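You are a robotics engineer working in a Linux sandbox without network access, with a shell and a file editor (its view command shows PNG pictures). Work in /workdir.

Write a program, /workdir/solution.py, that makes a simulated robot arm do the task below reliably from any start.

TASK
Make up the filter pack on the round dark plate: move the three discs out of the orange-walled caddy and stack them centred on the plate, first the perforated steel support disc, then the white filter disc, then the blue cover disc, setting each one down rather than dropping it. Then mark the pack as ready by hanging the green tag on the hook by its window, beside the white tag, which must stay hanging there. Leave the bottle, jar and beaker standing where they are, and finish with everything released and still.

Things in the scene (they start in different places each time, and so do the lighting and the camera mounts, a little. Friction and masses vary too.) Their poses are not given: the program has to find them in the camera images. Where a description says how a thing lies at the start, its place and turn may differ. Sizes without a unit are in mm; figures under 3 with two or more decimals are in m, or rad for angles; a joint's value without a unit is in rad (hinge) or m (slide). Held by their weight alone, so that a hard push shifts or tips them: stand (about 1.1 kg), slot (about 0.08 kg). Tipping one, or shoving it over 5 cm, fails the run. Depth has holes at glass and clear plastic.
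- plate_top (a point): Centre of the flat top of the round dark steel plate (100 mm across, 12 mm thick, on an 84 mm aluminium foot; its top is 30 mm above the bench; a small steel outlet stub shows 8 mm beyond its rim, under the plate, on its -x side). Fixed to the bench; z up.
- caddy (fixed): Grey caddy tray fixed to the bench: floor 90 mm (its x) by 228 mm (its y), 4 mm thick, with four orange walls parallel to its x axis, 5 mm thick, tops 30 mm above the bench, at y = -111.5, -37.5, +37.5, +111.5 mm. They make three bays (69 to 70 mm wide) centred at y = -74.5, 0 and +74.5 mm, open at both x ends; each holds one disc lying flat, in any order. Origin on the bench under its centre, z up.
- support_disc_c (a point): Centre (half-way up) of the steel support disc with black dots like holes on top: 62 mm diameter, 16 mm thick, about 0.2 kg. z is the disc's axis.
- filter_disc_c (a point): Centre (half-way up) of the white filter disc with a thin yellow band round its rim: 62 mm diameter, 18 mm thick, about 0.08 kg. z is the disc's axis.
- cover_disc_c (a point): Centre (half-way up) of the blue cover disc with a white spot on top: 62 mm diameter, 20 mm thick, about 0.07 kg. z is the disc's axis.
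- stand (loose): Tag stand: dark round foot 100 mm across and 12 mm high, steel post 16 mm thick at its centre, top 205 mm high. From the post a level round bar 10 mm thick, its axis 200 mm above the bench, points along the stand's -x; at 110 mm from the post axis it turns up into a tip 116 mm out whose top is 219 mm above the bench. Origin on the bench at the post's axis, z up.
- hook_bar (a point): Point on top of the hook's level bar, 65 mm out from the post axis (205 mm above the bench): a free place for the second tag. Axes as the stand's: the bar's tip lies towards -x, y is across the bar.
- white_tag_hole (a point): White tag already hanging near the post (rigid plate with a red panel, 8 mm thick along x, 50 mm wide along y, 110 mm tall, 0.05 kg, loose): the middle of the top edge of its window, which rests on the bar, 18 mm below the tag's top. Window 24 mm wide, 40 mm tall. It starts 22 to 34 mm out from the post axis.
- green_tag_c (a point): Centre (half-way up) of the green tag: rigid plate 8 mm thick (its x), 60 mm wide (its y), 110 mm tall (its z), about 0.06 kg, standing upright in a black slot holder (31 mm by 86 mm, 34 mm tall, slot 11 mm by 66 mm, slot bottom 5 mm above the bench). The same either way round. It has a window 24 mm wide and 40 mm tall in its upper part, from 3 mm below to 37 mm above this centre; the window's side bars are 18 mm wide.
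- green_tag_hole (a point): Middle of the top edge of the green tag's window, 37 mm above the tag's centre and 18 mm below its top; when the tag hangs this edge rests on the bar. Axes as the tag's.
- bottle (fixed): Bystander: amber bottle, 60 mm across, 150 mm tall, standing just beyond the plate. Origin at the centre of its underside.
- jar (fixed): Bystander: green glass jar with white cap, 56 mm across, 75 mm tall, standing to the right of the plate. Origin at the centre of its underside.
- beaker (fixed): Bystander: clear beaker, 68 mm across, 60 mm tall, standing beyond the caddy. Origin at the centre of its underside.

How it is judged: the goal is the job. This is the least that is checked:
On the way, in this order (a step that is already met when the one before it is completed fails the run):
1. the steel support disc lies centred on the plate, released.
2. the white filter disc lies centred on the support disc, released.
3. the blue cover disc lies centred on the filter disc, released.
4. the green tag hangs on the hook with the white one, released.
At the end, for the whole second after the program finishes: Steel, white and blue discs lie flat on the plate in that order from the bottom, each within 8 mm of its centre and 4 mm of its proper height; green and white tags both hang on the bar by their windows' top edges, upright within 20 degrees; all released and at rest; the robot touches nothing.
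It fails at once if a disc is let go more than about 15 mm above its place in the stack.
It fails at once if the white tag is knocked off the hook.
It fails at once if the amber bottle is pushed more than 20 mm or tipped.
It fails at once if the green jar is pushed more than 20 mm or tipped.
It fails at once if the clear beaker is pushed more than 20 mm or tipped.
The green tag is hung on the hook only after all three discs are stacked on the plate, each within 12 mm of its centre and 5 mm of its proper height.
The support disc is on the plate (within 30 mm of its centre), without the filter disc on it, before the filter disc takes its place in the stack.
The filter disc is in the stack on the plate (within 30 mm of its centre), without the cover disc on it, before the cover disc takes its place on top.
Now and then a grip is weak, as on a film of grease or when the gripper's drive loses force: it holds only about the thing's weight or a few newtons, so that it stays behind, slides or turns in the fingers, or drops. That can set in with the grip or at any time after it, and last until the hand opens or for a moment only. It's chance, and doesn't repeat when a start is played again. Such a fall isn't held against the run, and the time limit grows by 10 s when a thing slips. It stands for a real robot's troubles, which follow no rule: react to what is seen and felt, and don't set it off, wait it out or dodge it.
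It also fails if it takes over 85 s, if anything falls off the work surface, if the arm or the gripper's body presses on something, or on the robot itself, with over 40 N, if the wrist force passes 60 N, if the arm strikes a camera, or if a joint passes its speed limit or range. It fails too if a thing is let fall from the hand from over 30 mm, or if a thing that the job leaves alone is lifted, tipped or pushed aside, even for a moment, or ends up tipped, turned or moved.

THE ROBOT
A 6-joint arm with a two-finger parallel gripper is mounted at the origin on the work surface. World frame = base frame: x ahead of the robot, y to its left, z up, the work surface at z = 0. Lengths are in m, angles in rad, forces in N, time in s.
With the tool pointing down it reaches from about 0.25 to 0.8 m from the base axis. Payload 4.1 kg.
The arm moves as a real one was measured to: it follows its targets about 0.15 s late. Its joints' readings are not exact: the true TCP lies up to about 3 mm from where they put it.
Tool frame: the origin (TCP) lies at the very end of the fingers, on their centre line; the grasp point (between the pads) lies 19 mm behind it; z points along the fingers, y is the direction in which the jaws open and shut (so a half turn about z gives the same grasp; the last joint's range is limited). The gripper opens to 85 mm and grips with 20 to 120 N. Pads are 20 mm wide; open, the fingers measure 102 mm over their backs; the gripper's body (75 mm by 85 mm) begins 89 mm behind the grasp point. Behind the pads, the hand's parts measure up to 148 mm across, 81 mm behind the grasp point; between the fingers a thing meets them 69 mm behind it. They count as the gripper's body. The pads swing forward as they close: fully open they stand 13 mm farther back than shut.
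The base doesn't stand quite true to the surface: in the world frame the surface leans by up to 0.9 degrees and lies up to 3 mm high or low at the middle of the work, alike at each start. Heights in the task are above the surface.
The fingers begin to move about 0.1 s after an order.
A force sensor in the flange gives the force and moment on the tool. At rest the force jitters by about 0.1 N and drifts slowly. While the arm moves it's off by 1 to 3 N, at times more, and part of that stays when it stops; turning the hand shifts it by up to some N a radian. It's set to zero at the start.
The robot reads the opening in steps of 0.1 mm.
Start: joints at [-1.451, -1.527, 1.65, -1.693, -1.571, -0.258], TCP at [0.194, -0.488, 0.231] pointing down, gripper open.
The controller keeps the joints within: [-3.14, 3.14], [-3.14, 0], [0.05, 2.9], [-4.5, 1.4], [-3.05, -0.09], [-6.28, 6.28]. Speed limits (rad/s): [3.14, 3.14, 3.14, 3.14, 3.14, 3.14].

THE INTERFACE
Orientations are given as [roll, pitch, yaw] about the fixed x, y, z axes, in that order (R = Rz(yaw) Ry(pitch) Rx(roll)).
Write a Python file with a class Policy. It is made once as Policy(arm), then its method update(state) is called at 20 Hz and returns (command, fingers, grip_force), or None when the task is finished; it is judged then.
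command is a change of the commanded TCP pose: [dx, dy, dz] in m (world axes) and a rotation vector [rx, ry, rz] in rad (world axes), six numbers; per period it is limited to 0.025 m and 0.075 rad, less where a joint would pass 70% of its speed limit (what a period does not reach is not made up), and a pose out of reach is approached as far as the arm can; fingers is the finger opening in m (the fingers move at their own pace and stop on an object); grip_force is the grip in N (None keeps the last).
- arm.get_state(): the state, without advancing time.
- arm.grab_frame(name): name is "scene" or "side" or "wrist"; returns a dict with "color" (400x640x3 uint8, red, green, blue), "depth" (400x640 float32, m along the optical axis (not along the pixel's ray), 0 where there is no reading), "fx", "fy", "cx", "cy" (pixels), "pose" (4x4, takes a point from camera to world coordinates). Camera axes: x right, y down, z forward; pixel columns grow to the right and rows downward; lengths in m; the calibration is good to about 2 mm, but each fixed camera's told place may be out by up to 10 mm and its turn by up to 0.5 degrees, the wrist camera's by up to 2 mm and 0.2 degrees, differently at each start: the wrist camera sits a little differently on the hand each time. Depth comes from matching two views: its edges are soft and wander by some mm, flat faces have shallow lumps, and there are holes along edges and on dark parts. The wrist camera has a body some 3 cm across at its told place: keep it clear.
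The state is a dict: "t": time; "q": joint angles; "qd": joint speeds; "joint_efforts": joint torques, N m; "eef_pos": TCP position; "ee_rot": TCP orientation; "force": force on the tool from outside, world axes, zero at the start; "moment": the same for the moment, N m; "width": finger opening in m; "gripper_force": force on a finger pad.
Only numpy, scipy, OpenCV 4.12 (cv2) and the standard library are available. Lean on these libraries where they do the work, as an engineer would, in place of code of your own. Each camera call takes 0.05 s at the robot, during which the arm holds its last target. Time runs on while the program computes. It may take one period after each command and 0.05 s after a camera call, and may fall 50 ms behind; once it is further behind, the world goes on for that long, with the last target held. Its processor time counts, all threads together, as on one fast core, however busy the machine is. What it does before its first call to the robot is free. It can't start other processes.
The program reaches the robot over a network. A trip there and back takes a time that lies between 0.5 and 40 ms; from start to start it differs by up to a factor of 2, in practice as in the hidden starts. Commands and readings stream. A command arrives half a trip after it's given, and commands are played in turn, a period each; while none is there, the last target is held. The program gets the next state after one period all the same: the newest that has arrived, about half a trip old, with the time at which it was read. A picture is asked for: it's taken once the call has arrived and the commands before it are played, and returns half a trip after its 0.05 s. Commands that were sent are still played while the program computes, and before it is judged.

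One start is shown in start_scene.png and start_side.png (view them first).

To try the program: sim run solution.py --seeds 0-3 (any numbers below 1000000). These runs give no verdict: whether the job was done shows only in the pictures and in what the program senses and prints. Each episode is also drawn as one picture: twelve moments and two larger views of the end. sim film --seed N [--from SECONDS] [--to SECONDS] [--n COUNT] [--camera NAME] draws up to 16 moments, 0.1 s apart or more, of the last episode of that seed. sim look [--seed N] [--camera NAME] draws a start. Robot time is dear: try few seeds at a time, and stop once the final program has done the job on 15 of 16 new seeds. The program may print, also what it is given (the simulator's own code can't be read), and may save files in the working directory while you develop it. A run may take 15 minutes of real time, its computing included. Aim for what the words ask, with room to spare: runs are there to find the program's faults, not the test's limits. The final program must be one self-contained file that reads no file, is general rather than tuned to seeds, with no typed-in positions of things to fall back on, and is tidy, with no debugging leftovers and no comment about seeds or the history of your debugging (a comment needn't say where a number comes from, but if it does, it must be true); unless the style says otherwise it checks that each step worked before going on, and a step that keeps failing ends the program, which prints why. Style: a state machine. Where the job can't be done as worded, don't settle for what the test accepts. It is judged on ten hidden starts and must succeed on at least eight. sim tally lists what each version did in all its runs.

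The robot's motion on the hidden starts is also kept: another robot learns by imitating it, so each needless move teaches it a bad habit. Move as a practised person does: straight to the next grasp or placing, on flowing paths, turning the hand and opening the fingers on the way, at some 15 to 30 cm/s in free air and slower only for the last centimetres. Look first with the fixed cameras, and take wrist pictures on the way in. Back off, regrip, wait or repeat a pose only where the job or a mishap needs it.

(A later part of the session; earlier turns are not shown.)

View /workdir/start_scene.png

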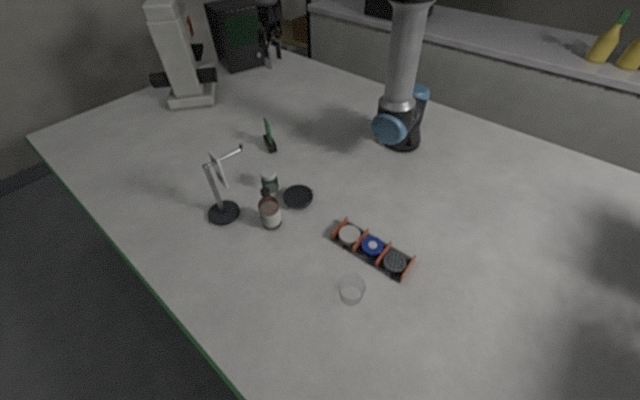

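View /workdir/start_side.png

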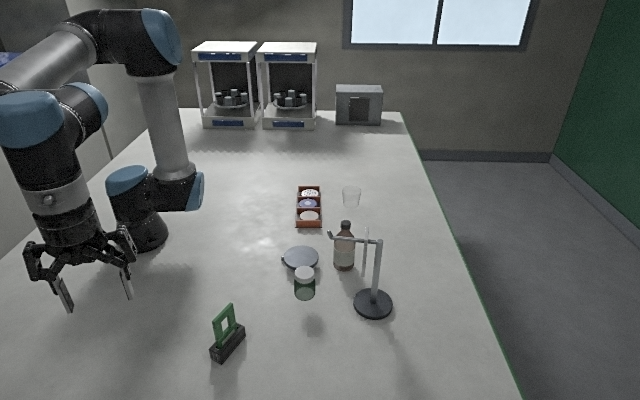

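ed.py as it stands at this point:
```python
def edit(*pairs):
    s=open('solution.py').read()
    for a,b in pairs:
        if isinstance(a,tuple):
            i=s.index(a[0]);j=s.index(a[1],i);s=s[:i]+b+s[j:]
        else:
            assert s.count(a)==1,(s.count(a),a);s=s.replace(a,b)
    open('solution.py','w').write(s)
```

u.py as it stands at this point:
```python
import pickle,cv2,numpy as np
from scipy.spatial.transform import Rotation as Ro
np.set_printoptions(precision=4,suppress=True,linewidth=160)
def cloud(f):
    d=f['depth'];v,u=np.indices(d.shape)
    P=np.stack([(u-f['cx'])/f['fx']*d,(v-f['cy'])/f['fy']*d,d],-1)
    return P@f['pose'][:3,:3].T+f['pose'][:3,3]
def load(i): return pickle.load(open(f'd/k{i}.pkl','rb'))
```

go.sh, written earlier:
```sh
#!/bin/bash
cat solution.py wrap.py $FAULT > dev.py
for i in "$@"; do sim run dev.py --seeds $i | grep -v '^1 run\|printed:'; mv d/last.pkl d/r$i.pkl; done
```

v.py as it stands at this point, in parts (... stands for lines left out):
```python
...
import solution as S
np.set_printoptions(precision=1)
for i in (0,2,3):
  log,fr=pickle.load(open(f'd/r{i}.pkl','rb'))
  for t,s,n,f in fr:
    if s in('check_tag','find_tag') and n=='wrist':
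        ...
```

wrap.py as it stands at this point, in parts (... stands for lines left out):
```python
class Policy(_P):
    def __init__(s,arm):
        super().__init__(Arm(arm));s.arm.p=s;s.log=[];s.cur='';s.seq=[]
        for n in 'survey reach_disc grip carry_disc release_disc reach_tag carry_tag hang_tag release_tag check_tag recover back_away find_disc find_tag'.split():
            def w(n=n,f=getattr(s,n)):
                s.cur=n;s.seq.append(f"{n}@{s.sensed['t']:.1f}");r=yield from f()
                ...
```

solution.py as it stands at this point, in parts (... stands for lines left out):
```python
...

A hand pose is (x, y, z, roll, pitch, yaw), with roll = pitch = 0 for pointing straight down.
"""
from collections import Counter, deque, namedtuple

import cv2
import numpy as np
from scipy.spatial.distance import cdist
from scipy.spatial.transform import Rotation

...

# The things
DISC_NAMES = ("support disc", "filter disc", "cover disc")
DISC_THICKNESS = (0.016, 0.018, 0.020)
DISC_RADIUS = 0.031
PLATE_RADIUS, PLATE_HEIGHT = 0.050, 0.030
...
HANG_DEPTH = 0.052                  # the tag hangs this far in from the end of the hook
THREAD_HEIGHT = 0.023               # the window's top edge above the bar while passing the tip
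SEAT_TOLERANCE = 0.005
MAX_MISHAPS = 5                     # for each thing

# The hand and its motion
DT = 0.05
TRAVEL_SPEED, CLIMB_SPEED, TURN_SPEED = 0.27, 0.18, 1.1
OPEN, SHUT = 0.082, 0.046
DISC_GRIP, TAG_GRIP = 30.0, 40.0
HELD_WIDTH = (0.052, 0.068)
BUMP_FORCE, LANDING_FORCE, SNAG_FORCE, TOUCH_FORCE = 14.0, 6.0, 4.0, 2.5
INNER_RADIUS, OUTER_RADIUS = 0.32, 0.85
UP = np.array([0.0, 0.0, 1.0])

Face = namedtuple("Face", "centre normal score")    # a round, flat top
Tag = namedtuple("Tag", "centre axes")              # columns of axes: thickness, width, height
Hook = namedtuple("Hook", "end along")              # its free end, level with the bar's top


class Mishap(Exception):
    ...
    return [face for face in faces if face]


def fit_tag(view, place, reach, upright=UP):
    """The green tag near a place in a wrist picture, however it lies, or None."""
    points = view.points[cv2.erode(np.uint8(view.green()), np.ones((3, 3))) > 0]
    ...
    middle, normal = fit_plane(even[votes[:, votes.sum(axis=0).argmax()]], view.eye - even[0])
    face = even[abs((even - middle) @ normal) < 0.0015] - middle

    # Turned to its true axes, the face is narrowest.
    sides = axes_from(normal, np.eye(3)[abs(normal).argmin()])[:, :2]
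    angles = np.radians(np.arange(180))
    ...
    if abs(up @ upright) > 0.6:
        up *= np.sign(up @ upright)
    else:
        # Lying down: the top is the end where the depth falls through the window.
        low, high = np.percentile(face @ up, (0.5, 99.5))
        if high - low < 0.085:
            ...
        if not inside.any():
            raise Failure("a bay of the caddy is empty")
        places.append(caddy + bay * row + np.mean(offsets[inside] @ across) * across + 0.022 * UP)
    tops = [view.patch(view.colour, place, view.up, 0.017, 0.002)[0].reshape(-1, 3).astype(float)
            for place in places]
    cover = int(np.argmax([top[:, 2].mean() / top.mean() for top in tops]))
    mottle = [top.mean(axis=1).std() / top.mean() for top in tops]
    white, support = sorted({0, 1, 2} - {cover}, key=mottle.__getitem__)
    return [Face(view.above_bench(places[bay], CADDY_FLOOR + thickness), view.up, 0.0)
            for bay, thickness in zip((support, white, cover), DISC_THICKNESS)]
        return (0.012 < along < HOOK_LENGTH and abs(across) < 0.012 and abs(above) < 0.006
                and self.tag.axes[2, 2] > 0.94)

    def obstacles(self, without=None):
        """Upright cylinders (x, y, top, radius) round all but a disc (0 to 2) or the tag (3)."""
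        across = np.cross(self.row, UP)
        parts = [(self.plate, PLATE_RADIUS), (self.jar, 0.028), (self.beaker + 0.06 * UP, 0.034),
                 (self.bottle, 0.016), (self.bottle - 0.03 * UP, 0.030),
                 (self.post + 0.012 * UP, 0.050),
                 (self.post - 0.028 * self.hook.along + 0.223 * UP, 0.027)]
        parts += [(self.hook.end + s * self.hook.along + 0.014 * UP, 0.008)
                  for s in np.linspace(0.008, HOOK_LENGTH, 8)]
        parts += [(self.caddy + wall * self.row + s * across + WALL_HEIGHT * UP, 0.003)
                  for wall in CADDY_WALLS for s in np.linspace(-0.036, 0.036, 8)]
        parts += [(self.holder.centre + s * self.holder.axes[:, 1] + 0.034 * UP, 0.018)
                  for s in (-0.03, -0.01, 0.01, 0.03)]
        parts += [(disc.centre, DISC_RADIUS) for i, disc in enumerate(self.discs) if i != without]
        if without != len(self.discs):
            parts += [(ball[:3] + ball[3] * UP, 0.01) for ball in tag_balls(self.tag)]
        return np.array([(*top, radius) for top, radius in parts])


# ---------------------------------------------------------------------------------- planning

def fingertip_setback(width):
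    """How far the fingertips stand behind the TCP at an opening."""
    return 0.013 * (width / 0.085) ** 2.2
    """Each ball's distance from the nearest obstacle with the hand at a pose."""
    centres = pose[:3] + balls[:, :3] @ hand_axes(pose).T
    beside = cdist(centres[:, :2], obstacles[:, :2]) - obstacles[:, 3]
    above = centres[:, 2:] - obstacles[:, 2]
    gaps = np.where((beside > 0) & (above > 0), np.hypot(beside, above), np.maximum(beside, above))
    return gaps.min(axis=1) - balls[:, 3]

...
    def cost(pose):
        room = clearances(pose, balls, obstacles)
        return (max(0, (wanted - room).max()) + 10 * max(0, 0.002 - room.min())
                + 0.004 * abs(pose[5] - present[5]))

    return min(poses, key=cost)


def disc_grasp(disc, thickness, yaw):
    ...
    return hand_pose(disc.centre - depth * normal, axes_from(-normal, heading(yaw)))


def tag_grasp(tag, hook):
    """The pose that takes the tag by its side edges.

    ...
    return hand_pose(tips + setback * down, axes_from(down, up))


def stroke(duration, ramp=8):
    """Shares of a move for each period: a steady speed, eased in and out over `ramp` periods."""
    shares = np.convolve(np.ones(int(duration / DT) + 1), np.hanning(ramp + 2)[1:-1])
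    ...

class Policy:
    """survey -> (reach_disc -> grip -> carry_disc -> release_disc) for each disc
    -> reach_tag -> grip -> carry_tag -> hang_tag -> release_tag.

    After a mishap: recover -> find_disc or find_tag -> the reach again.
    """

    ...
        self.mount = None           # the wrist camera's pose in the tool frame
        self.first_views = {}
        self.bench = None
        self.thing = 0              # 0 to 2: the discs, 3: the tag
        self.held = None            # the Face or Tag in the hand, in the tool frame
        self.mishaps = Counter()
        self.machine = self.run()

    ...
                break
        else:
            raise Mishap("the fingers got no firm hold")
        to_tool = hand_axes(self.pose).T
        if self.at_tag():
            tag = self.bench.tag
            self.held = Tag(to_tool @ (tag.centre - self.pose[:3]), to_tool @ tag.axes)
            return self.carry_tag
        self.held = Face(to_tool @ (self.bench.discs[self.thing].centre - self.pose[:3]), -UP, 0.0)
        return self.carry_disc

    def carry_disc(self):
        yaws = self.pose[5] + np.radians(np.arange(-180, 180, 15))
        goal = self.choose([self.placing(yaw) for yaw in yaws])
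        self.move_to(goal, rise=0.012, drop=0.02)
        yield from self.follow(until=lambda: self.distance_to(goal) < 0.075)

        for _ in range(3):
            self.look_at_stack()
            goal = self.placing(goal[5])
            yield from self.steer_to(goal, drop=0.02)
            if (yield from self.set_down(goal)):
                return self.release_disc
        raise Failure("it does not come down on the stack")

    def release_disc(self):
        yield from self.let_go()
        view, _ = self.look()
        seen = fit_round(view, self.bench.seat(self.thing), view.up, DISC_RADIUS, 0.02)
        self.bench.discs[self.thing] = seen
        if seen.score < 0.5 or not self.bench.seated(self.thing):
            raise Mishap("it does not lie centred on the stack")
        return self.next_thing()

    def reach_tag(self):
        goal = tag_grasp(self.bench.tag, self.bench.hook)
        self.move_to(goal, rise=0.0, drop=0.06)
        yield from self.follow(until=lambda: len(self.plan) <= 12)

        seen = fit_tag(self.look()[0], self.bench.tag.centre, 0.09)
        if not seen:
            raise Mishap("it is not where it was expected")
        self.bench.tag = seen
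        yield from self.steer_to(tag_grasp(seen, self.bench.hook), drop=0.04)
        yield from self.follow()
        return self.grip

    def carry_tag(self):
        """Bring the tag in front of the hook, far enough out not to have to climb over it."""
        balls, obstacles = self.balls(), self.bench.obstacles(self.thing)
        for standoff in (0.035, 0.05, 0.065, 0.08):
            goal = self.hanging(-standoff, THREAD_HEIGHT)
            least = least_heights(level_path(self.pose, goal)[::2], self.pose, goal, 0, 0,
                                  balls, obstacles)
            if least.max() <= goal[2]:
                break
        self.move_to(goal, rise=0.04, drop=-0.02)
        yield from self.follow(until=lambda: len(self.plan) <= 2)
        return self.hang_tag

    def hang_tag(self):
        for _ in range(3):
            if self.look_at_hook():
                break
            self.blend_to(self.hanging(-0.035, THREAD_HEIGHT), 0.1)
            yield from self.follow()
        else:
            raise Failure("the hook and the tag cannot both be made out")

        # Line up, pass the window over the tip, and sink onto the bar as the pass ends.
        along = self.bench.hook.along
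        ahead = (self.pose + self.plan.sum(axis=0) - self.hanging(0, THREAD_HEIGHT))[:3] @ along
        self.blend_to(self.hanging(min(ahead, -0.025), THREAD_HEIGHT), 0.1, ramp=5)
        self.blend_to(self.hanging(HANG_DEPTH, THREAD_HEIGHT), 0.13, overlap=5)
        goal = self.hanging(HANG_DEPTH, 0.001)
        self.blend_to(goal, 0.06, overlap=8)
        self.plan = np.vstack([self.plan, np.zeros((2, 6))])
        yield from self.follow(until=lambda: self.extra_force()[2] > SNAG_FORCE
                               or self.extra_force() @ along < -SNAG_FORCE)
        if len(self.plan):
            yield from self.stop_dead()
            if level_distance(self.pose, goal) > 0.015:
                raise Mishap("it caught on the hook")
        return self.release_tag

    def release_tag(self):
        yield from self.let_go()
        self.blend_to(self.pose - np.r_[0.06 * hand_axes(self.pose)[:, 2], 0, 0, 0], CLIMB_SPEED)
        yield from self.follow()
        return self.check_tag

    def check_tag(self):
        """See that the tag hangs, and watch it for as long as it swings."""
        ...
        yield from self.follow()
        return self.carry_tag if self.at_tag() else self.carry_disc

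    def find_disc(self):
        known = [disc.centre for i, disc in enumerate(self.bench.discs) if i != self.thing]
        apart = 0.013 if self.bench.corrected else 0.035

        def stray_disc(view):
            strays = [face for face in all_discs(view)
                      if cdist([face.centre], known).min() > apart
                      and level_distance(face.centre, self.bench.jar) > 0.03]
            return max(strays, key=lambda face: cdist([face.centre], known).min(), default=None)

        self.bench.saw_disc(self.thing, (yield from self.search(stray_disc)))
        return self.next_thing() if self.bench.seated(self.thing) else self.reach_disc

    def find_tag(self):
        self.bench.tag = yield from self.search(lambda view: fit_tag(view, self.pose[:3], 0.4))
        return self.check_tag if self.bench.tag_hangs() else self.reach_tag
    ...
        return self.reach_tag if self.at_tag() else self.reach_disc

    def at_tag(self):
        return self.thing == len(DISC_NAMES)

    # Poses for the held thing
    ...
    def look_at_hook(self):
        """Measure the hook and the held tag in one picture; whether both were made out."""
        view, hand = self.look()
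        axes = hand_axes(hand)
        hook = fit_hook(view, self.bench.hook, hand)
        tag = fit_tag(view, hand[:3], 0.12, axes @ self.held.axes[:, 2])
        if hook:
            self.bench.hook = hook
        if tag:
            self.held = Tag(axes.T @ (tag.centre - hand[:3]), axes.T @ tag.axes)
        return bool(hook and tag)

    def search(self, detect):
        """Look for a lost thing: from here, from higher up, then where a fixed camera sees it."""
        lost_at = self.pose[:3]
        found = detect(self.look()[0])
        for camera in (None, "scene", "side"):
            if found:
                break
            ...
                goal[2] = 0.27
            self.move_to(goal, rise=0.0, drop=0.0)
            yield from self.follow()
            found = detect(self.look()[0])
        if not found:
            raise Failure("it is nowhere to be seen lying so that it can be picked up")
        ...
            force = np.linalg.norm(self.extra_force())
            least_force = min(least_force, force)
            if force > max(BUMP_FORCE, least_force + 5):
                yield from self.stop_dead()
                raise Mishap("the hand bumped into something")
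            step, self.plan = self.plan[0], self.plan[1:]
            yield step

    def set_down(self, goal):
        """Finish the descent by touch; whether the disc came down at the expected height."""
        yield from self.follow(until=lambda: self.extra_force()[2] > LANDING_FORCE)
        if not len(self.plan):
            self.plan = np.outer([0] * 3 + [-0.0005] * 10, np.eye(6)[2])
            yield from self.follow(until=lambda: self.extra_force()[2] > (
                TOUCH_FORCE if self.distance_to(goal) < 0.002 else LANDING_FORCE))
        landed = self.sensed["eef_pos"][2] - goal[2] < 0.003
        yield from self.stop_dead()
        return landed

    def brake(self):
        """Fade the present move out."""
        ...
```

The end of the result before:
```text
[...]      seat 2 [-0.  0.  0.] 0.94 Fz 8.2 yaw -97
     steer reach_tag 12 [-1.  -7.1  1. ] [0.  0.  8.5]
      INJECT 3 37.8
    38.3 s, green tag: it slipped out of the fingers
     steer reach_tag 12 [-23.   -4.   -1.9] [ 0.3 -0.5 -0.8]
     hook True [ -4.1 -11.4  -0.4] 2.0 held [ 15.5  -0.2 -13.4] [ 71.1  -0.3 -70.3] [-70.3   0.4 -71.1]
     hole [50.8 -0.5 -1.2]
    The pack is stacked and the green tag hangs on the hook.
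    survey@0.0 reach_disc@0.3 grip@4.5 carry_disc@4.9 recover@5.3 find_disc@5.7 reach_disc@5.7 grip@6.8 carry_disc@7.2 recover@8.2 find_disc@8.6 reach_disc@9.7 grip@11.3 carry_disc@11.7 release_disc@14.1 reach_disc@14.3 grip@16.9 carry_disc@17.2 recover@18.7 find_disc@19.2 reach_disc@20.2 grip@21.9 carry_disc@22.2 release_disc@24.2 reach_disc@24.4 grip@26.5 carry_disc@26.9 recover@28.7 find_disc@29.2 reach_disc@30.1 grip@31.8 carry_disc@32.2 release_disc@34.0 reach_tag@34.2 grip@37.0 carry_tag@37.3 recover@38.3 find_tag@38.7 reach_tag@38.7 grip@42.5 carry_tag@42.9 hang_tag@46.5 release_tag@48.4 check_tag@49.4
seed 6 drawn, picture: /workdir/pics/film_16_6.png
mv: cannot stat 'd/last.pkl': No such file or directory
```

```bash
cd /workdir; sim film --seed 4 --from 13.7 --to 19 --n 16 --camera side; sim film --seed 4 --from 35.3 --to 38 --n 12 --camera side;sim film --seed 6 --from 37.7 --to 50 --n 16 --camera side; ls pics
```

```text
picture: /workdir/pics/part_0_4.png
picture: /workdir/pics/part_1_4.png
picture: /workdir/pics/part_2_6.png
a.png
film_10_0.png
film_11_1.png
film_12_0.png
film_13_2.png
film_14_3.png
film_15_4.png
film_16_6.png
film_9_5.png
look_1.png
part_0_4.png
part_1_4.png
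part_2_6.png
scene.png
side.png
```

View /workdir/pics/part_0_4.png

View /workdir/pics/part_1_4.png

View /workdir/pics/part_2_6.png

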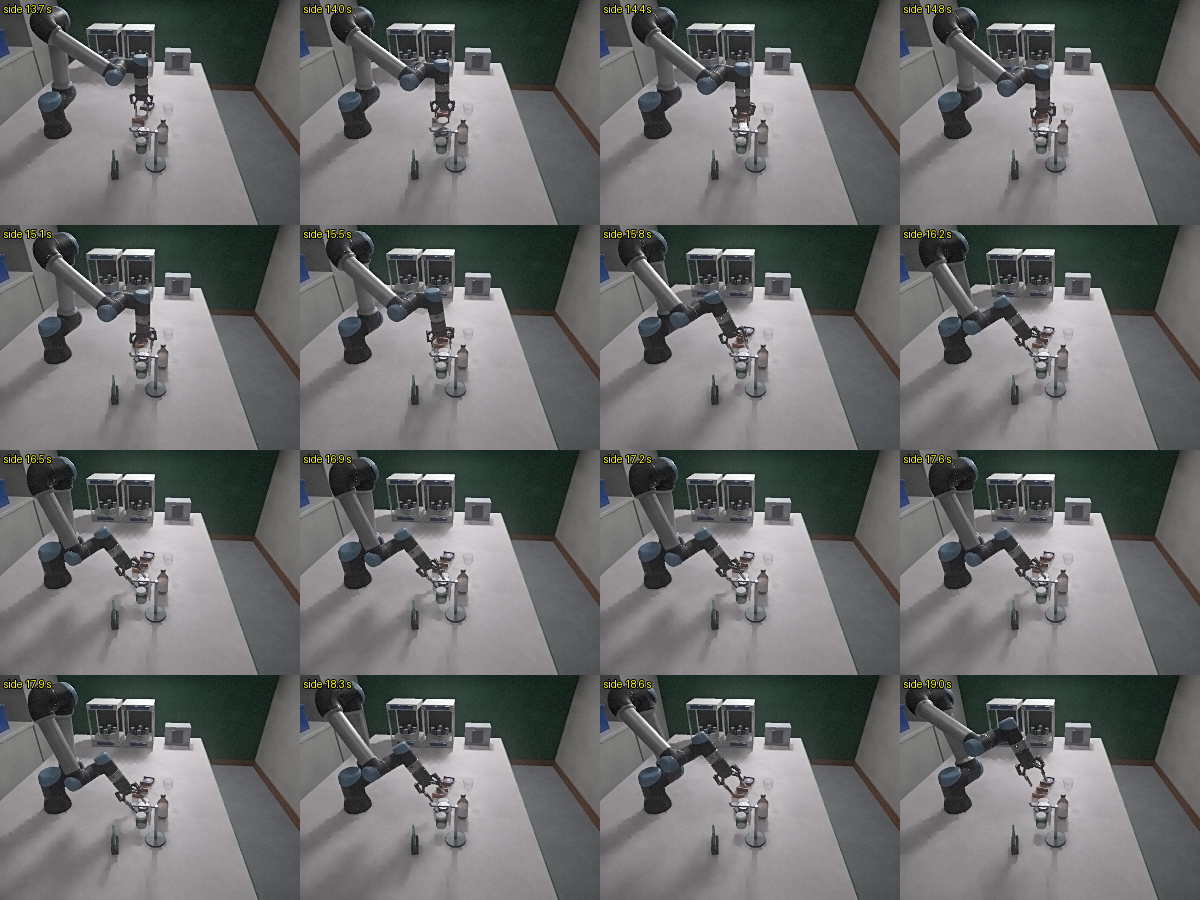

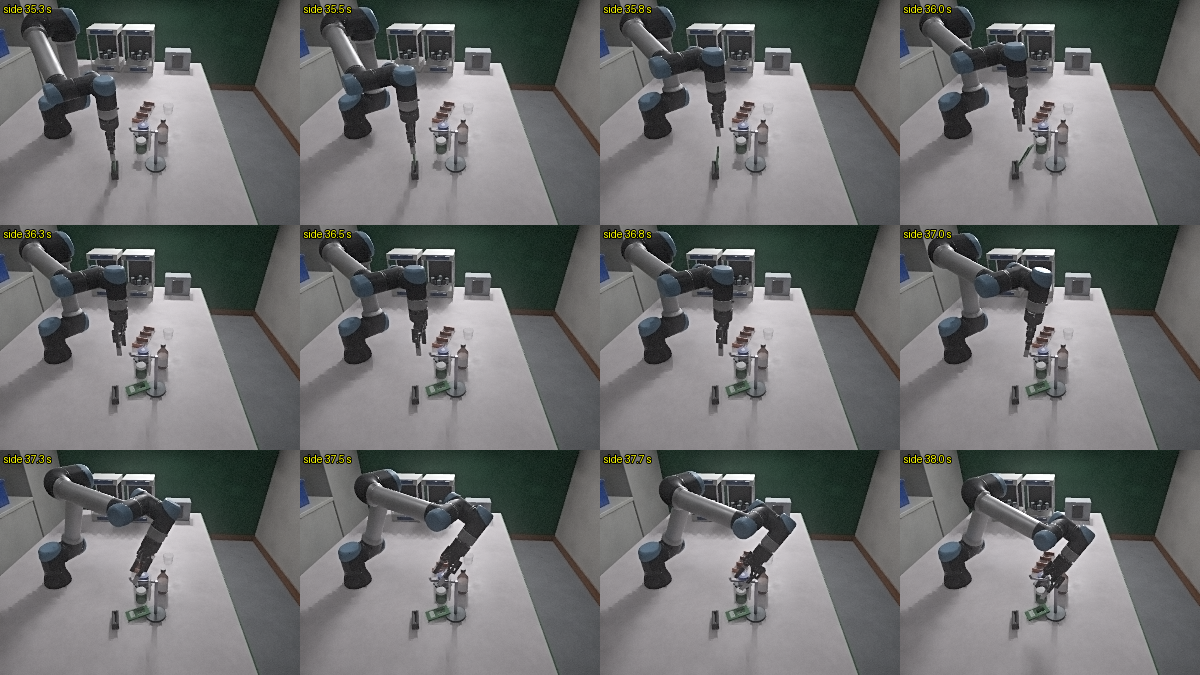

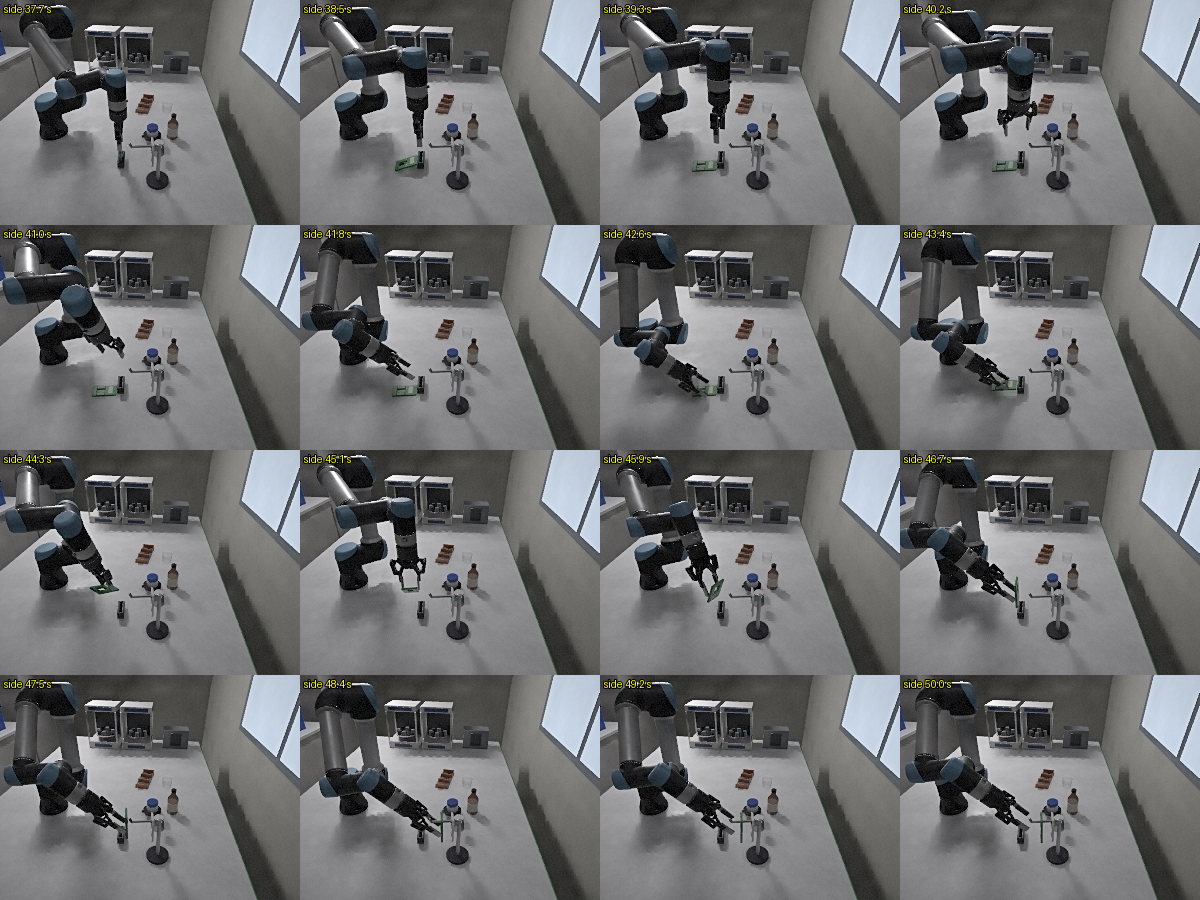

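```bash
cd /workdir; grep -c "def shift_tag" solution.py; python3 - <<'E'
from ed import edit
edit(
# tag fit: a standing face keeps its width across the upright
(("    # Turned to its true axes","        # Lying down: the top"),'''    # Across its width, the face is narrowest.
    standing = abs(normal @ upright) < 0.6
    sides = axes_from(normal, upright if standing else np.eye(3)[abs(normal).argmin()])[:, :2]
    angles = np.radians(np.arange(55, 126) if standing else np.arange(180))
    directions = sides @ (np.cos(angles), np.sin(angles))
    widths = np.ptp(np.percentile(face @ directions, (2, 98), axis=0), axis=0)
    up = np.cross(directions[:, widths.argmin()], normal)
    if abs(widths.min() - 2 * TAG_HALF[1]) > 0.01:
        return None
    if not standing:
'''),
('''def fit_tag(view''','''def disc_looks(view, centre, normal):
    """How blue and how mottled the top of a disc is."""
    top = view.patch(view.colour, centre, normal, 0.017, 0.002)[0].reshape(-1, 3).astype(float)
    return top[:, 2].mean() / (top.mean() + 1), top.mean(axis=1).std() / (top.mean() + 1)


def disc_kind(view, face):
    """Which disc a top in a wrist picture looks like."""
    blue, mottle = disc_looks(view, face.centre, face.normal)
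    return 2 if blue > 1.1 else 0 if mottle > 0.15 else 1


def fit_tag(view'''),
(("    tops = [view.patch(view.colour, place","    white, support"),'''    blue, mottle = zip(*(disc_looks(view, place, view.up) for place in places))
    cover = int(np.argmax(blue))
'''),
(("    def obstacles(self","\n\n# ---------------------------------------------------------------------------------- planning"),'''    def obstacles(self, without=None):
        """Upright cylinders (x, y, top, radius, bottom) round everything but one disc or the tag."""
        across = np.cross(self.row, UP)
        post = self.hook.end + HOOK_LENGTH * self.hook.along
        parts = [(self.plate, PLATE_RADIUS), (self.jar, 0.028), (self.beaker + 0.06 * UP, 0.034),
                 (self.bottle, 0.016), (self.bottle - 0.03 * UP, 0.030),
                 (self.post + 0.012 * UP, 0.050), (post, 0.008)]
        parts += [(self.caddy + wall * self.row + s * across + WALL_HEIGHT * UP, 0.003)
                  for wall in CADDY_WALLS for s in np.linspace(-0.036, 0.036, 8)]
        parts += [(self.holder.centre + s * self.holder.axes[:, 1] + 0.034 * UP, 0.018)
                  for s in (-0.03, -0.01, 0.01, 0.03)]
        parts += [(disc.centre, DISC_RADIUS) for i, disc in enumerate(self.discs) if i != without]
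        if without != TAG:
            parts += [(ball[:3] + ball[3] * UP, 0.01) for ball in tag_balls(self.tag)]
        overhangs = [(post - 0.028 * self.hook.along + 0.018 * UP, 0.027, 0.110)]
        overhangs += [(self.hook.end + s * self.hook.along + 0.014 * UP, 0.008, 0.024)
                      for s in np.linspace(0.008, HOOK_LENGTH, 8)]
        return np.array([(*top, radius, -1.0) for top, radius in parts]
                        + [(*top, radius, top[2] - tall) for top, radius, tall in overhangs])
'''),
("DISC_THICKNESS = ","TAG = len(DISC_NAMES)               # the things to move are numbered: the discs, then the tag\nDISC_THICKNESS = "),
("return self.thing == len(DISC_NAMES)","return self.thing == TAG"),
("self.thing = 0              # 0 to 2: the discs, 3: the tag","self.thing = 0              # the number of the thing in hand or next"),
("    above = centres[:, 2:] - obstacles[:, 2]\n    gaps = np.where((beside > 0) & (above > 0), np.hypot(beside, above), np.maximum(beside, above))",
 "    over = np.maximum(centres[:, 2:] - obstacles[:, 2], obstacles[:, 4] - centres[:, 2:])\n    gaps = np.where((beside > 0) & (over > 0), np.hypot(beside, over), np.maximum(beside, over))"),
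('''                + 0.004 * abs(pose[5] - present[5]))

    return min(poses, key=cost)
''','''                + 0.004 * abs(pose[5] - present[5]) + 0.1 * pose[3] ** 2)

    best = min(poses, key=cost)
    if clearances(best, balls, obstacles).min() < -0.005:
        raise Failure("there is no room for the hand")
    return best
'''),
(("def tag_grasp(","def stroke("),'''def standing_grasp(tag, hook):
    """The pose that takes a standing tag from above by its side edges."""
    normal, _, up = tag.axes.T
    down = -UP if up[2] > 0.99 else -up
    return hand_pose(tag.centre + 0.022 * up + fingertip_setback(2 * TAG_HALF[1]) * down,
                     axes_from(down, normal * np.sign(normal @ hook.along)))


def lying_grasp(tag, lean, station, camera_side):
    """The pose that takes a lying tag by its side edges, `station` above its centre.

    The hand leans `lean` degrees from the face's normal towards the tag's top, and has the camera
    towards the top (1) or the bottom (-1).
    """
    normal, up = tag.axes[:, 0] * np.sign(tag.axes[2, 0]), tag.axes[:, 2]
    cos, sin = np.cos(np.radians(lean)), np.sin(np.radians(lean))
    down = -cos * normal - sin * up
    tips = tag.centre + station * up + (0.011 * abs(sin) + 0.002 - TAG_HALF[0]) * normal
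    return hand_pose(tips + fingertip_setback(2 * TAG_HALF[1]) * down,
                     axes_from(down, camera_side * up))


def tag_in_tool(tag, pose):
    to_tool = hand_axes(pose).T
    return Tag(to_tool @ (tag.centre - pose[:3]), to_tool @ tag.axes)


def drawn_back(pose, distance):
    """The pose moved back along the fingers."""
    return pose - np.r_[distance * hand_axes(pose)[:, 2], 0, 0, 0]


def run_in(grasp, tag, balls, obstacles):
    """How far back along the fingers the hand and the tag come out from under the stand.

    None if the grasp is out of reach or has no room.
    """
    wrist = drawn_back(grasp, 0.3)
    if not (0.24 < level_distance(wrist, (0, 0)) < 0.76 and wrist[2] > 0.16):
        return None
    wanted = np.where(balls[:, 3] > 0.01, 0.010, 0.001)
    loaded = np.vstack([balls, tag_balls(tag_in_tool(tag, grasp))])
    shadows = obstacles[obstacles[:, 4] > 0] * (1, 1, 9, 1, -1)
    for distance in np.arange(0, 0.19, 0.03):
        pose = drawn_back(grasp, distance)
        if np.any(clearances(pose, balls, obstacles) < wanted):
            break
        if clearances(pose, loaded, shadows).min() > 0.012:
            return distance
    return None


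def first_hold(tag, holds, balls, obstacles):
    """The first of the holds on a lying tag for which there is room, and its run-in, or None."""
    for hold in holds:
        distance = run_in(lying_grasp(tag, *hold), tag, balls, obstacles)
        if distance is not None:
            return hold, distance
    return None


'''),
("MAX_MISHAPS = 5                     # for each thing\n",'''MAX_MISHAPS = 5                     # for each thing

# Holds on a fallen tag (see lying_grasp): those it can be hung with, and those that only move it
HANGING_HOLDS = [(lean, station, 1) for lean in (45, 60, 35, 75) for station in (0.005, 0.03)]
MOVING_HOLDS = [(lean, station, side) for station in (0, -0.035, 0.035)
                for lean in (0, -25, -45) for side in (1, -1)]
'''),
("            self.held = Tag(axes.T @ (tag.centre - hand[:3]), axes.T @ tag.axes)","            self.held = tag_in_tool(tag, hand)"),
("        axes = hand_axes(hand)\n        hook = ","        hook = "),
("0.12, axes @ self.held.axes[:, 2])","0.12, hand_axes(hand) @ self.held.axes[:, 2])"),
(("        to_tool = hand_axes(self.pose).T\n        if self.at_tag()","    def release_disc"),'''        if self.at_tag():
            self.held = tag_in_tool(self.bench.tag, self.pose)
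            return self.draw_out_tag
        top = self.bench.discs[self.thing].centre
        self.held = Face((top - self.pose[:3]) @ hand_axes(self.pose), -UP, 0.0)
        return self.carry_disc

    def carry_disc(self):
        yaws = self.pose[5] + np.radians(np.arange(-180, 180, 15))
        goal = self.choose([self.placing(yaw) for yaw in yaws])
        self.move_to(goal, rise=0.012, drop=0.02)
        yield from self.follow(until=lambda: len(self.plan) <= 13 and self.distance_to(goal) < 0.075)

        self.look_at_stack()
        goal = self.placing(goal[5])
        yield from self.steer_to(goal, drop=0.02)
        yield from self.set_down(goal)
        if self.distance_to(goal) > 0.003:
            # It touched early: that is all right if it has slid in the fingers since the picture.
            self.look_at_stack()
            if self.distance_to(self.placing(goal[5])) > 0.003:
                raise Mishap("it did not come down on its seat")
        return self.release_disc

'''),
(("    def reach_tag(self)","    def carry_tag"),'''    def reach_tag(self):
        tag = self.bench.tag
        standing = tag.axes[2, 2] > 0.9
        if standing:
            grasp, self.run_in = partial(standing_grasp, hook=self.bench.hook), 0.0
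        else:
            choice = first_hold(tag, HANGING_HOLDS + MOVING_HOLDS, self.balls(),
                                self.bench.obstacles(TAG))
            if not choice:
                raise Failure("it lies where the hand has no room to take it")
            hold, self.run_in = choice
            grasp = partial(lying_grasp, hold=hold)
        self.move_to(drawn_back(grasp(tag), self.run_in), rise=0.0, drop=0.06 - self.run_in)
        if self.run_in:
            self.blend_to(grasp(tag), 0.12, overlap=4)
        yield from self.follow(until=lambda: len(self.plan) <= 12)

        seen = fit_tag(self.look()[0], tag.centre, 0.09)
        if seen and seen.axes[:, 2] @ tag.axes[:, 2] > 0.9:
            self.bench.tag = seen
            yield from self.steer_to(grasp(seen), drop=0.04)
        elif seen or standing:
            raise Mishap("it is not where it was expected")
        yield from self.follow()
        return self.grip

    def draw_out_tag(self):
        """Bring the tag out from under the stand if it lay there; see if it can be hung as held."""
        if self.run_in:
            self.blend_to(drawn_back(self.pose, self.run_in), 0.12)
            yield from self.follow()
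        return self.carry_tag if self.held.axes[2, 2] < -0.5 else self.shift_tag

    def shift_tag(self):
        """Lay the tag down in the open, turned so that it can be taken for hanging."""
        balls, obstacles = hand_balls(OPEN, self.mount[:3, 3]), self.bench.obstacles(TAG)
        view, _ = self.look()
        normal, _, up = (hand_axes(self.pose) @ self.held.axes).T
        for turn, distance, way in product((0, 45, -45, 90, -90, 180), (0.08, 0.16), range(8)):
            centre = view.above_bench(self.pose[:3] + distance * heading(way * np.pi / 4), 0.005)
            tag = Tag(centre, axes_from(heading(bearing(up) + np.radians(turn)), normal[2] * UP))
            axes = tag.axes @ self.held.axes.T
            goal = hand_pose(centre - axes @ self.held.centre, axes)
            if (in_reach(centre) and clearances(goal, self.balls(), obstacles).min() > 0.02
                    and run_in(goal, tag, balls, obstacles) == 0
                    and first_hold(tag, HANGING_HOLDS[:1], balls, obstacles)):
                break
        else:
            raise Failure("there is no free place to lay it for a better hold")
        self.move_to(goal, rise=0.012, drop=0.02)
        yield from self.follow(until=lambda: len(self.plan) <= 10)
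        yield from self.set_down(goal)
        yield from self.let_go()
        self.bench.tag = tag
        return self.reach_tag

'''),
("def lying_grasp(tag, lean, station, camera_side):\n    \"\"\"The pose that takes a lying tag by its side edges, `station` above its centre.\n\n    The hand leans `lean` degrees from the face's normal towards the tag's top, and has the camera\n    towards the top (1) or the bottom (-1).\n    \"\"\"\n",
 "def lying_grasp(tag, hold):\n    \"\"\"The pose that takes a lying tag by its side edges.\n\n    A hold gives how many degrees the hand leans from the face's normal towards the tag's top, how\n    far towards the top it grips, and whether the camera is towards the top (1) or not (-1).\n    \"\"\"\n    lean, station, camera_side = hold\n"),
("lying_grasp(tag, *hold)","lying_grasp(tag, hold)"),
("namedtuple\n\nimport cv2","namedtuple\nfrom functools import partial\nfrom itertools import product\n\nimport cv2"),
("        self.mishaps = Counter()","        self.run_in = 0.0           # how far the hand went in along its fingers to take the tag\n        self.mishaps = Counter()"),
("self.blend_to(self.pose - np.r_[0.06 * hand_axes(self.pose)[:, 2], 0, 0, 0], CLIMB_SPEED)","self.blend_to(drawn_back(self.pose, 0.06), CLIMB_SPEED)"),
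('''"""Finish the descent by touch; whether the disc came down at the expected height."""''','''"""Finish the descent by touch, creeping on a little if nothing is felt at the goal."""'''),
('''        landed = self.sensed["eef_pos"][2] - goal[2] < 0.003
        yield from self.stop_dead()
        return landed
''','''        yield from self.stop_dead()
'''),
(("    def find_disc","    def find_tag"),'''    def find_disc(self):
        self.bench.saw_disc(self.thing, (yield from self.search(self.stray_disc)))
        if self.bench.seated(self.thing):
            return self.next_thing()
        if self.thing and not self.bench.seated(self.thing - 1):
            fallen, below = self.bench.discs[self.thing], self.bench.discs[self.thing - 1]
            if level_distance(fallen.centre, below.centre) > 2 * DISC_RADIUS:
                self.thing -= 1
        return self.reach_disc

'''),
('''    def search(self, detect):''','''    def stray_disc(self, view):
        """The lost disc's top, or None. The other discs in the picture are noted on the way."""
        strays = []
        for face in all_discs(view):
            kind = disc_kind(view, face)
            distances = cdist([face.centre], [disc.centre for disc in self.bench.discs])[0]
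            distances[self.thing] = np.inf
            if distances[kind] < 0.04 and abs(face.centre - self.bench.discs[kind].centre)[2] < (
                    0.006 if self.bench.corrected else 0.025):
                self.bench.saw_disc(kind, face)
            elif distances.min() > 0.013 and level_distance(face.centre, self.bench.jar) > 0.03:
                strays.append(face._replace(score=face.score + (kind == self.thing)))
        return max(strays, key=lambda face: face.score, default=None)

    def watch(self, detect):
        """What `detect` finds in the wrist pictures once it has come to rest, or None."""
        found = detect(self.look()[0])
        for _ in range(12):
            yield from self.pause(DT)
            before, found = found, detect(self.look()[0])
            if not found or before and np.linalg.norm(found.centre - before.centre) < 0.003:
                break
        return found

    def search(self, detect):'''),
("        lost_at = self.pose[:3]\n        found = detect(self.look()[0])","        lost_at = self.pose[:3]\n        found = yield from self.watch(detect)"),
("            found = detect(self.look()[0])\n        if not found","            found = yield from self.watch(detect)\n        if not found"),
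("-> reach_tag -> grip -> carry_tag -> hang_tag -> release_tag.\n\n    After a mishap: recover -> find_disc or find_tag -> the reach again.",
 "-> reach_tag -> grip -> draw_out_tag -> carry_tag -> hang_tag -> release_tag -> check_tag.\n\n    After a mishap: recover -> back_away if the thing is still held, or else find_disc or find_tag\n    and the reach again. A tag that fell awkwardly goes through shift_tag for a better hold."),
)
E
sed -i 's/back_away find_disc/back_away shift_tag find_disc/' wrap.py; python3 v.py | sed -n 4,6p
cat > v3.py <<'E'
from u import *
import solution as S,sys
for i in sys.argv[1:]:
  log,fr=pickle.load(open(f'd/r{i}.pkl','rb'));o=[]
  for t,s,n,f in fr:
    if n=='wrist' and 'disc' in s:
        V=S.View(f);o+=[tuple(round(float(x),2) for x in S.disc_looks(V,d.centre,d.normal)) for d in S.all_discs(V)]
  print(i,sorted(set(o),key=lambda x:(x[0]>1.1,x[1])));q=np.array([l[1]['q'] for l in log]);print(q.min(0),q.max(0))
E
python3 v3.py 0 1 6
(cat fault.py; echo 'DROPS={1:[1.0],3:[.45]}')>f.py; FAULT=f.py ./go.sh 4;(cat fault.py; echo 'DROPS={0:[.35],1:[.6],2:[.8],3:[.8]}')>f.py; FAULT=f.py ./go.sh 7 5
```

```text
0
2 24.2083 [ 606.3 -121.   173.6] [ 99.4 -11.3  -0.1] [ 0.5  3.5 99.9]
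2 24.3417 [ 606.3 -119.8  173.6] [ 99.4 -11.2  -0.2] [  0.4   1.7 100. ]
2 24.725 [ 606.3 -120.7  173.7] [ 99.4 -11.1  -0.1] [  0.3   1.7 100. ]
0 [(0.97, 0.01), (0.97, 0.02), (0.97, 0.09), (1.01, 0.29), (1.01, 0.3), (1.01, 0.31), (1.01, 0.36), (1.18, 0.26), (1.21, 0.28), (1.21, 0.29), (1.23, 0.32), (1.19, 0.73)]
[-1.4511 -2.0621  1.317  -2.2931 -1.5766 -1.0052] [ 0.4672 -1.2264  2.098  -1.5659 -1.5706  1.6791]
1 [(0.99, 0.05), (0.98, 0.15), (0.98, 0.16), (0.98, 0.18), (0.98, 0.19), (0.98, 0.2), (1.02, 0.23), (1.02, 0.25), (1.02, 0.28), (1.02, 0.3), (1.23, 0.2), (1.21, 0.21), (1.21, 0.22), (1.24, 0.22), (1.24, 0.26), (1.23, 0.26)]
[-1.4511 -2.0622  1.4376 -2.3258 -1.6395 -1.0952] [ 0.5993 -1.1809  2.1688 -1.566  -1.5667  1.9351]
6 [(0.98, 0.01), (0.98, 0.02), (0.98, 0.04), (0.99, 0.06), (0.98, 0.08), (0.99, 0.09), (0.98, 0.11), (0.98, 0.12), (0.98, 0.2), (0.97, 0.24), (1.1, 0.24), (1.01, 0.31), (1.02, 0.31), (1.02, 0.32), (1.01, 0.33), (1.02, 0.33), (1.02, 0.34), (1.01, 0.52), (1.46, 0.05), (1.36, 0.06), (1.45, 0.06), (1.45, 0.12), (1.15, 0.27), (1.17, 0.3), (1.19, 0.31), (1.23, 0.34), (1.22, 0.35), (1.22, 0.38), (1.21, 0.39), (1.18, 0.75)]
[-1.4891 -1.9977  1.305  -2.6289 -1.9636 -1.4358] [ 0.6044 -0.9064  2.6765 -1.2759 -0.7826  2.3995]
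seed 4: ran (42.74 s, 0.07 s of it while the program computed)
  peaks (forces smoothed over 0.04 s; joint_speed as a share of its limit): {'wrist_N': 19.96, 'joint_speed': 0.63}
     steer reach_disc 11 [ 3.9  0.9 -3.9] [0. 0. 0.]
     steer carry_disc 12 [-1.5 -3.2  1.5] [-0. -0.  0.] [ -0.6  -0.3 -18.3] 0.82
     seat 0 [ 0.  -0.  -0.2] 0.95 Fz 5.2 yaw -131
     steer reach_disc 10 [-2.4  0.   0. ] [0. 0. 0.]
      INJECT 1 9.7
     steer carry_disc 12 [-0.5  0.5  0.6] [0. 0. 0.] [ -0.3  -0.6 -20.3] 0.83
    10.1 s, filter disc: it slipped out of the fingers
     steer reach_disc 23 [ 0.6  0.6 -0.1] [0. 0. 0.]
     steer carry_disc 13 [-0.2  0.1  0.4] [0. 0. 0.] [  0.2  -0.1 -20.5] 0.83
     seat 1 [0.6 0.  0. ] 0.95 Fz 8.9 yaw -71
     steer reach_disc 9 [-1.5  1.5  0.1] [ 0.  0. -0.]
     steer carry_disc 12 [-0.5 -0.2  0.5] [0. 0. 0.] [ -0.3  -0.5 -22.6] 0.82
     seat 2 [0. 0. 0.] 0.95 Fz 9.4 yaw -101
     steer reach_tag 12 [ 1.1 -3.3  0.3] [0.  0.  5.3]
      INJECT 3 24.7
     hook False [ -1.9 -10.1   1.1] 4.3 held [-0.2  0.4 16. ] [   0.8   -1.7 -100. ] [100.   -0.    0.8]
    25.2 s, green tag: it slipped out of the fingers
     steer reach_tag 12 [5.7 2.3 0.4] [-2.   1.7  1.3]
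     steer reach_tag 12 [-3.4 -2.1 -0.2] [-0.2  0.2 -0.1]
     hook True [-14.9   0.2   0. ] 0.2 held [ 0.6 -1.   2.6] [ 71.2  -1.7 -70.2] [-70.2  -0.1 -71.2]
     hole [50.3 -0.7 -1.3]
    The pack is stacked and the green tag hangs on the hook.
    survey@0.0 reach_disc@0.3 grip@4.0 carry_disc@4.3 release_disc@6.5 reach_disc@6.7 grip@8.3 carry_disc@8.7 recover@10.1 find_disc@10.6 reach_disc@11.9 grip@13.7 carry_disc@14.1 release_disc@15.8 reach_disc@16.0 grip@18.1 carry_disc@18.4 release_disc@20.9 reach_tag@21.1 grip@23.9 carry_tag@24.2 hang_tag@25.1 recover@25.2 find_tag@25.7 reach_tag@25.8 grip@28.9 shift_tag@31.2 reach_tag@33.4 grip@35.9 carry_tag@36.2 hang_tag@38.2 release_tag@39.8 check_tag@40.7
seed 4 drawn, picture: /workdir/pics/film_17_4.png
seed 7: stopped at 40.11 s: the program stopped with an error, or used up its computing time (40.11 s)
  peaks (forces smoothed over 0.04 s; joint_speed as a share of its limit): {'wrist_N': 11.59, 'joint_speed': 0.36}
    Traceback (most recent call last):
      File "/workdir/dev.py", line 1203, in update
        pickle.dump((s.log,s.arm.fr),open('/workdir/d/last.pkl','wb'))
        ~~~~~~~~~~~^^^^^^^^^^^^^^^^^^^^^^^^^^^^^^^^^^^^^^^^^^^^^^^^^^^
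    OSError: [Errno 27] File too large
     steer reach_disc 10 [ 3.9 -6.9  4.5] [-0. -0.  0.]
      INJECT 0 5.0
    5.5 s, support disc: it slipped out of the fingers
     steer reach_disc 18 [1.2 0.  0. ] [0. 0. 0.]
     steer carry_disc 12 [2.2 2.8 2.7] [-0.  0.  0.] [ -0.4  -0.7 -18. ] 0.82
     seat 0 [0.  0.9 0. ] 0.94 Fz 5.2 yaw -48
     steer reach_disc 9 [-0.9  0.6 -0.6] [-0.  0.  0.]
      INJECT 1 16.3
    16.8 s, filter disc: it slipped out of the fingers
     steer reach_disc 15 [0.6 2.1 0.1] [0. 0. 0.]
     steer carry_disc 12 [-0.5 -1.3  0.9] [ 0.  0. -0.] [ -0.1  -0.8 -20.2] 0.81
     seat 1 [ 0.6 -0.   0. ] 0.94 Fz 6.8 yaw -48
     steer reach_disc 9 [ 0.   0.6 -0.3] [-0.  0.  0.]
      INJECT 2 27.6
    28.1 s, cover disc: it slipped out of the fingers
     steer reach_disc 10 [ 0.   1.2 -0.2] [0. 0. 0.]
     steer carry_disc 12 [-0.8 -0.9  0.7] [0. 0. 0.] [  0.1  -0.9 -22.3] 0.82
     seat 2 [0.6 0.6 0.1] 0.94 Fz 7.6 yaw -63
     steer reach_tag 12 [1.6 2.3 2.1] [ 0.   0.  -0.2]
      INJECT 3 36.4
     hook True [0.6 1.7 2.5] 3.2 held [ 0.6 -1.4 16.7] [   0.2    1.7 -100. ] [100.   -0.4   0.2]
    36.8 s, green tag: it slipped out of the fingers
    Giving up in find_tag, at the green tag: it is nowhere to be seen lying so that it can be picked up
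    survey@0.0 reach_disc@0.3 grip@4.3 carry_disc@4.6 recover@5.5 find_disc@5.9 reach_disc@7.2 grip@9.0 carry_disc@9.3 release_disc@12.1 reach_disc@12.3 grip@15.3 carry_disc@15.7 recover@16.8 find_disc@17.2 reach_disc@18.5 grip@20.1 carry_disc@20.5 release_disc@23.5 reach_disc@23.7 grip@26.4 carry_disc@26.8 recover@28.1 find_disc@28.5 reach_disc@28.8 grip@30.0 carry_disc@30.3 release_disc@32.6 reach_tag@32.9 grip@35.2 carry_tag@35.5 hang_tag@36.4 recover@36.8 find_tag@37.3
seed 7 drawn, picture: /workdir/pics/film_18_7.png
seed 5: stopped at 36.74 s: the program stopped with an error, or used up its computing time (36.74 s)
  peaks (forces smoothed over 0.04 s; joint_speed as a share of its limit): {'wrist_N': 17.36, 'joint_speed': 0.44}
    Traceback (most recent call last):
      File "/workdir/dev.py", line 1203, in update
        pickle.dump((s.log,s.arm.fr),open('/workdir/d/last.pkl','wb'))
        ~~~~~~~~~~~^^^^^^^^^^^^^^^^^^^^^^^^^^^^^^^^^^^^^^^^^^^^^^^^^^^
    OSError: [Errno 27] File too large
     steer reach_disc 11 [-4.5  5.1 -0.2] [-0. -0. -0.]
      INJECT 0 4.8
    5.3 s, support disc: it slipped out of the fingers
     steer reach_disc 14 [-1.5  0.   0.2] [0. 0. 0.]
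     steer carry_disc 12 [-3.5 -6.6  1.2] [0. 0. 0.] [ -0.7   0.1 -17.9] 0.81
     seat 0 [ 0.6 -0.6 -0.2] 0.93 Fz 3.3 yaw -138
     steer reach_disc 8 [ 1.5 -0.6  0.4] [0. 0. 0.]
      INJECT 1 14.3
    14.8 s, filter disc: it slipped out of the fingers
     steer reach_disc 8 [0.9 0.9 0.1] [0. 0. 0.]
     steer carry_disc 12 [1.  0.8 0.9] [0. 0. 0.] [  0.2  -0.  -20.3] 0.82
     seat 1 [ 0.6  0.6 -0.3] 0.94 Fz 6.4 yaw -138
     steer reach_disc 8 [-0.6 -2.1  0.9] [0. 0. 0.]
      INJECT 2 22.3
    22.8 s, cover disc: it slipped out of the fingers
     steer reach_disc 10 [-0.9  2.4  0.3] [-0. -0. -0.]
     steer carry_disc 12 [-1.   1.1  1.2] [0.  3.4 0. ] [ -0.1   0.  -22.2] 0.82
     seat 2 [-0.6 -0.6 -0.7] 0.89 Fz 8.5 yaw -198
     steer reach_tag 12 [-0.5 -7.6 -1.8] [-0.   0.   2.5]
      INJECT 3 33.1
     hook False [  0.6 -13.6  -1.2] 5.9 held [-0.  0. 16.] [   0.    0. -100.] [100.  -0.   0.]
    33.6 s, green tag: it slipped out of the fingers
    Giving up in find_tag, at the green tag: it is nowhere to be seen lying so that it can be picked up
    survey@0.0 reach_disc@0.3 grip@4.0 carry_disc@4.4 recover@5.3 find_disc@5.7 reach_disc@7.1 grip@8.8 carry_disc@9.1 release_disc@11.3 reach_disc@11.5 grip@13.3 carry_disc@13.6 recover@14.8 find_disc@15.2 reach_disc@15.5 grip@16.7 carry_disc@17.0 release_disc@18.9 reach_disc@19.1 grip@21.2 carry_disc@21.5 recover@22.8 find_disc@23.3 reach_disc@23.4 grip@25.4 carry_disc@25.7 release_disc@27.7 reach_tag@27.9 grip@31.9 carry_tag@32.3 hang_tag@33.4 recover@33.6 find_tag@34.1
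seed 5 drawn, picture: /workdir/pics/film_19_5.png
```

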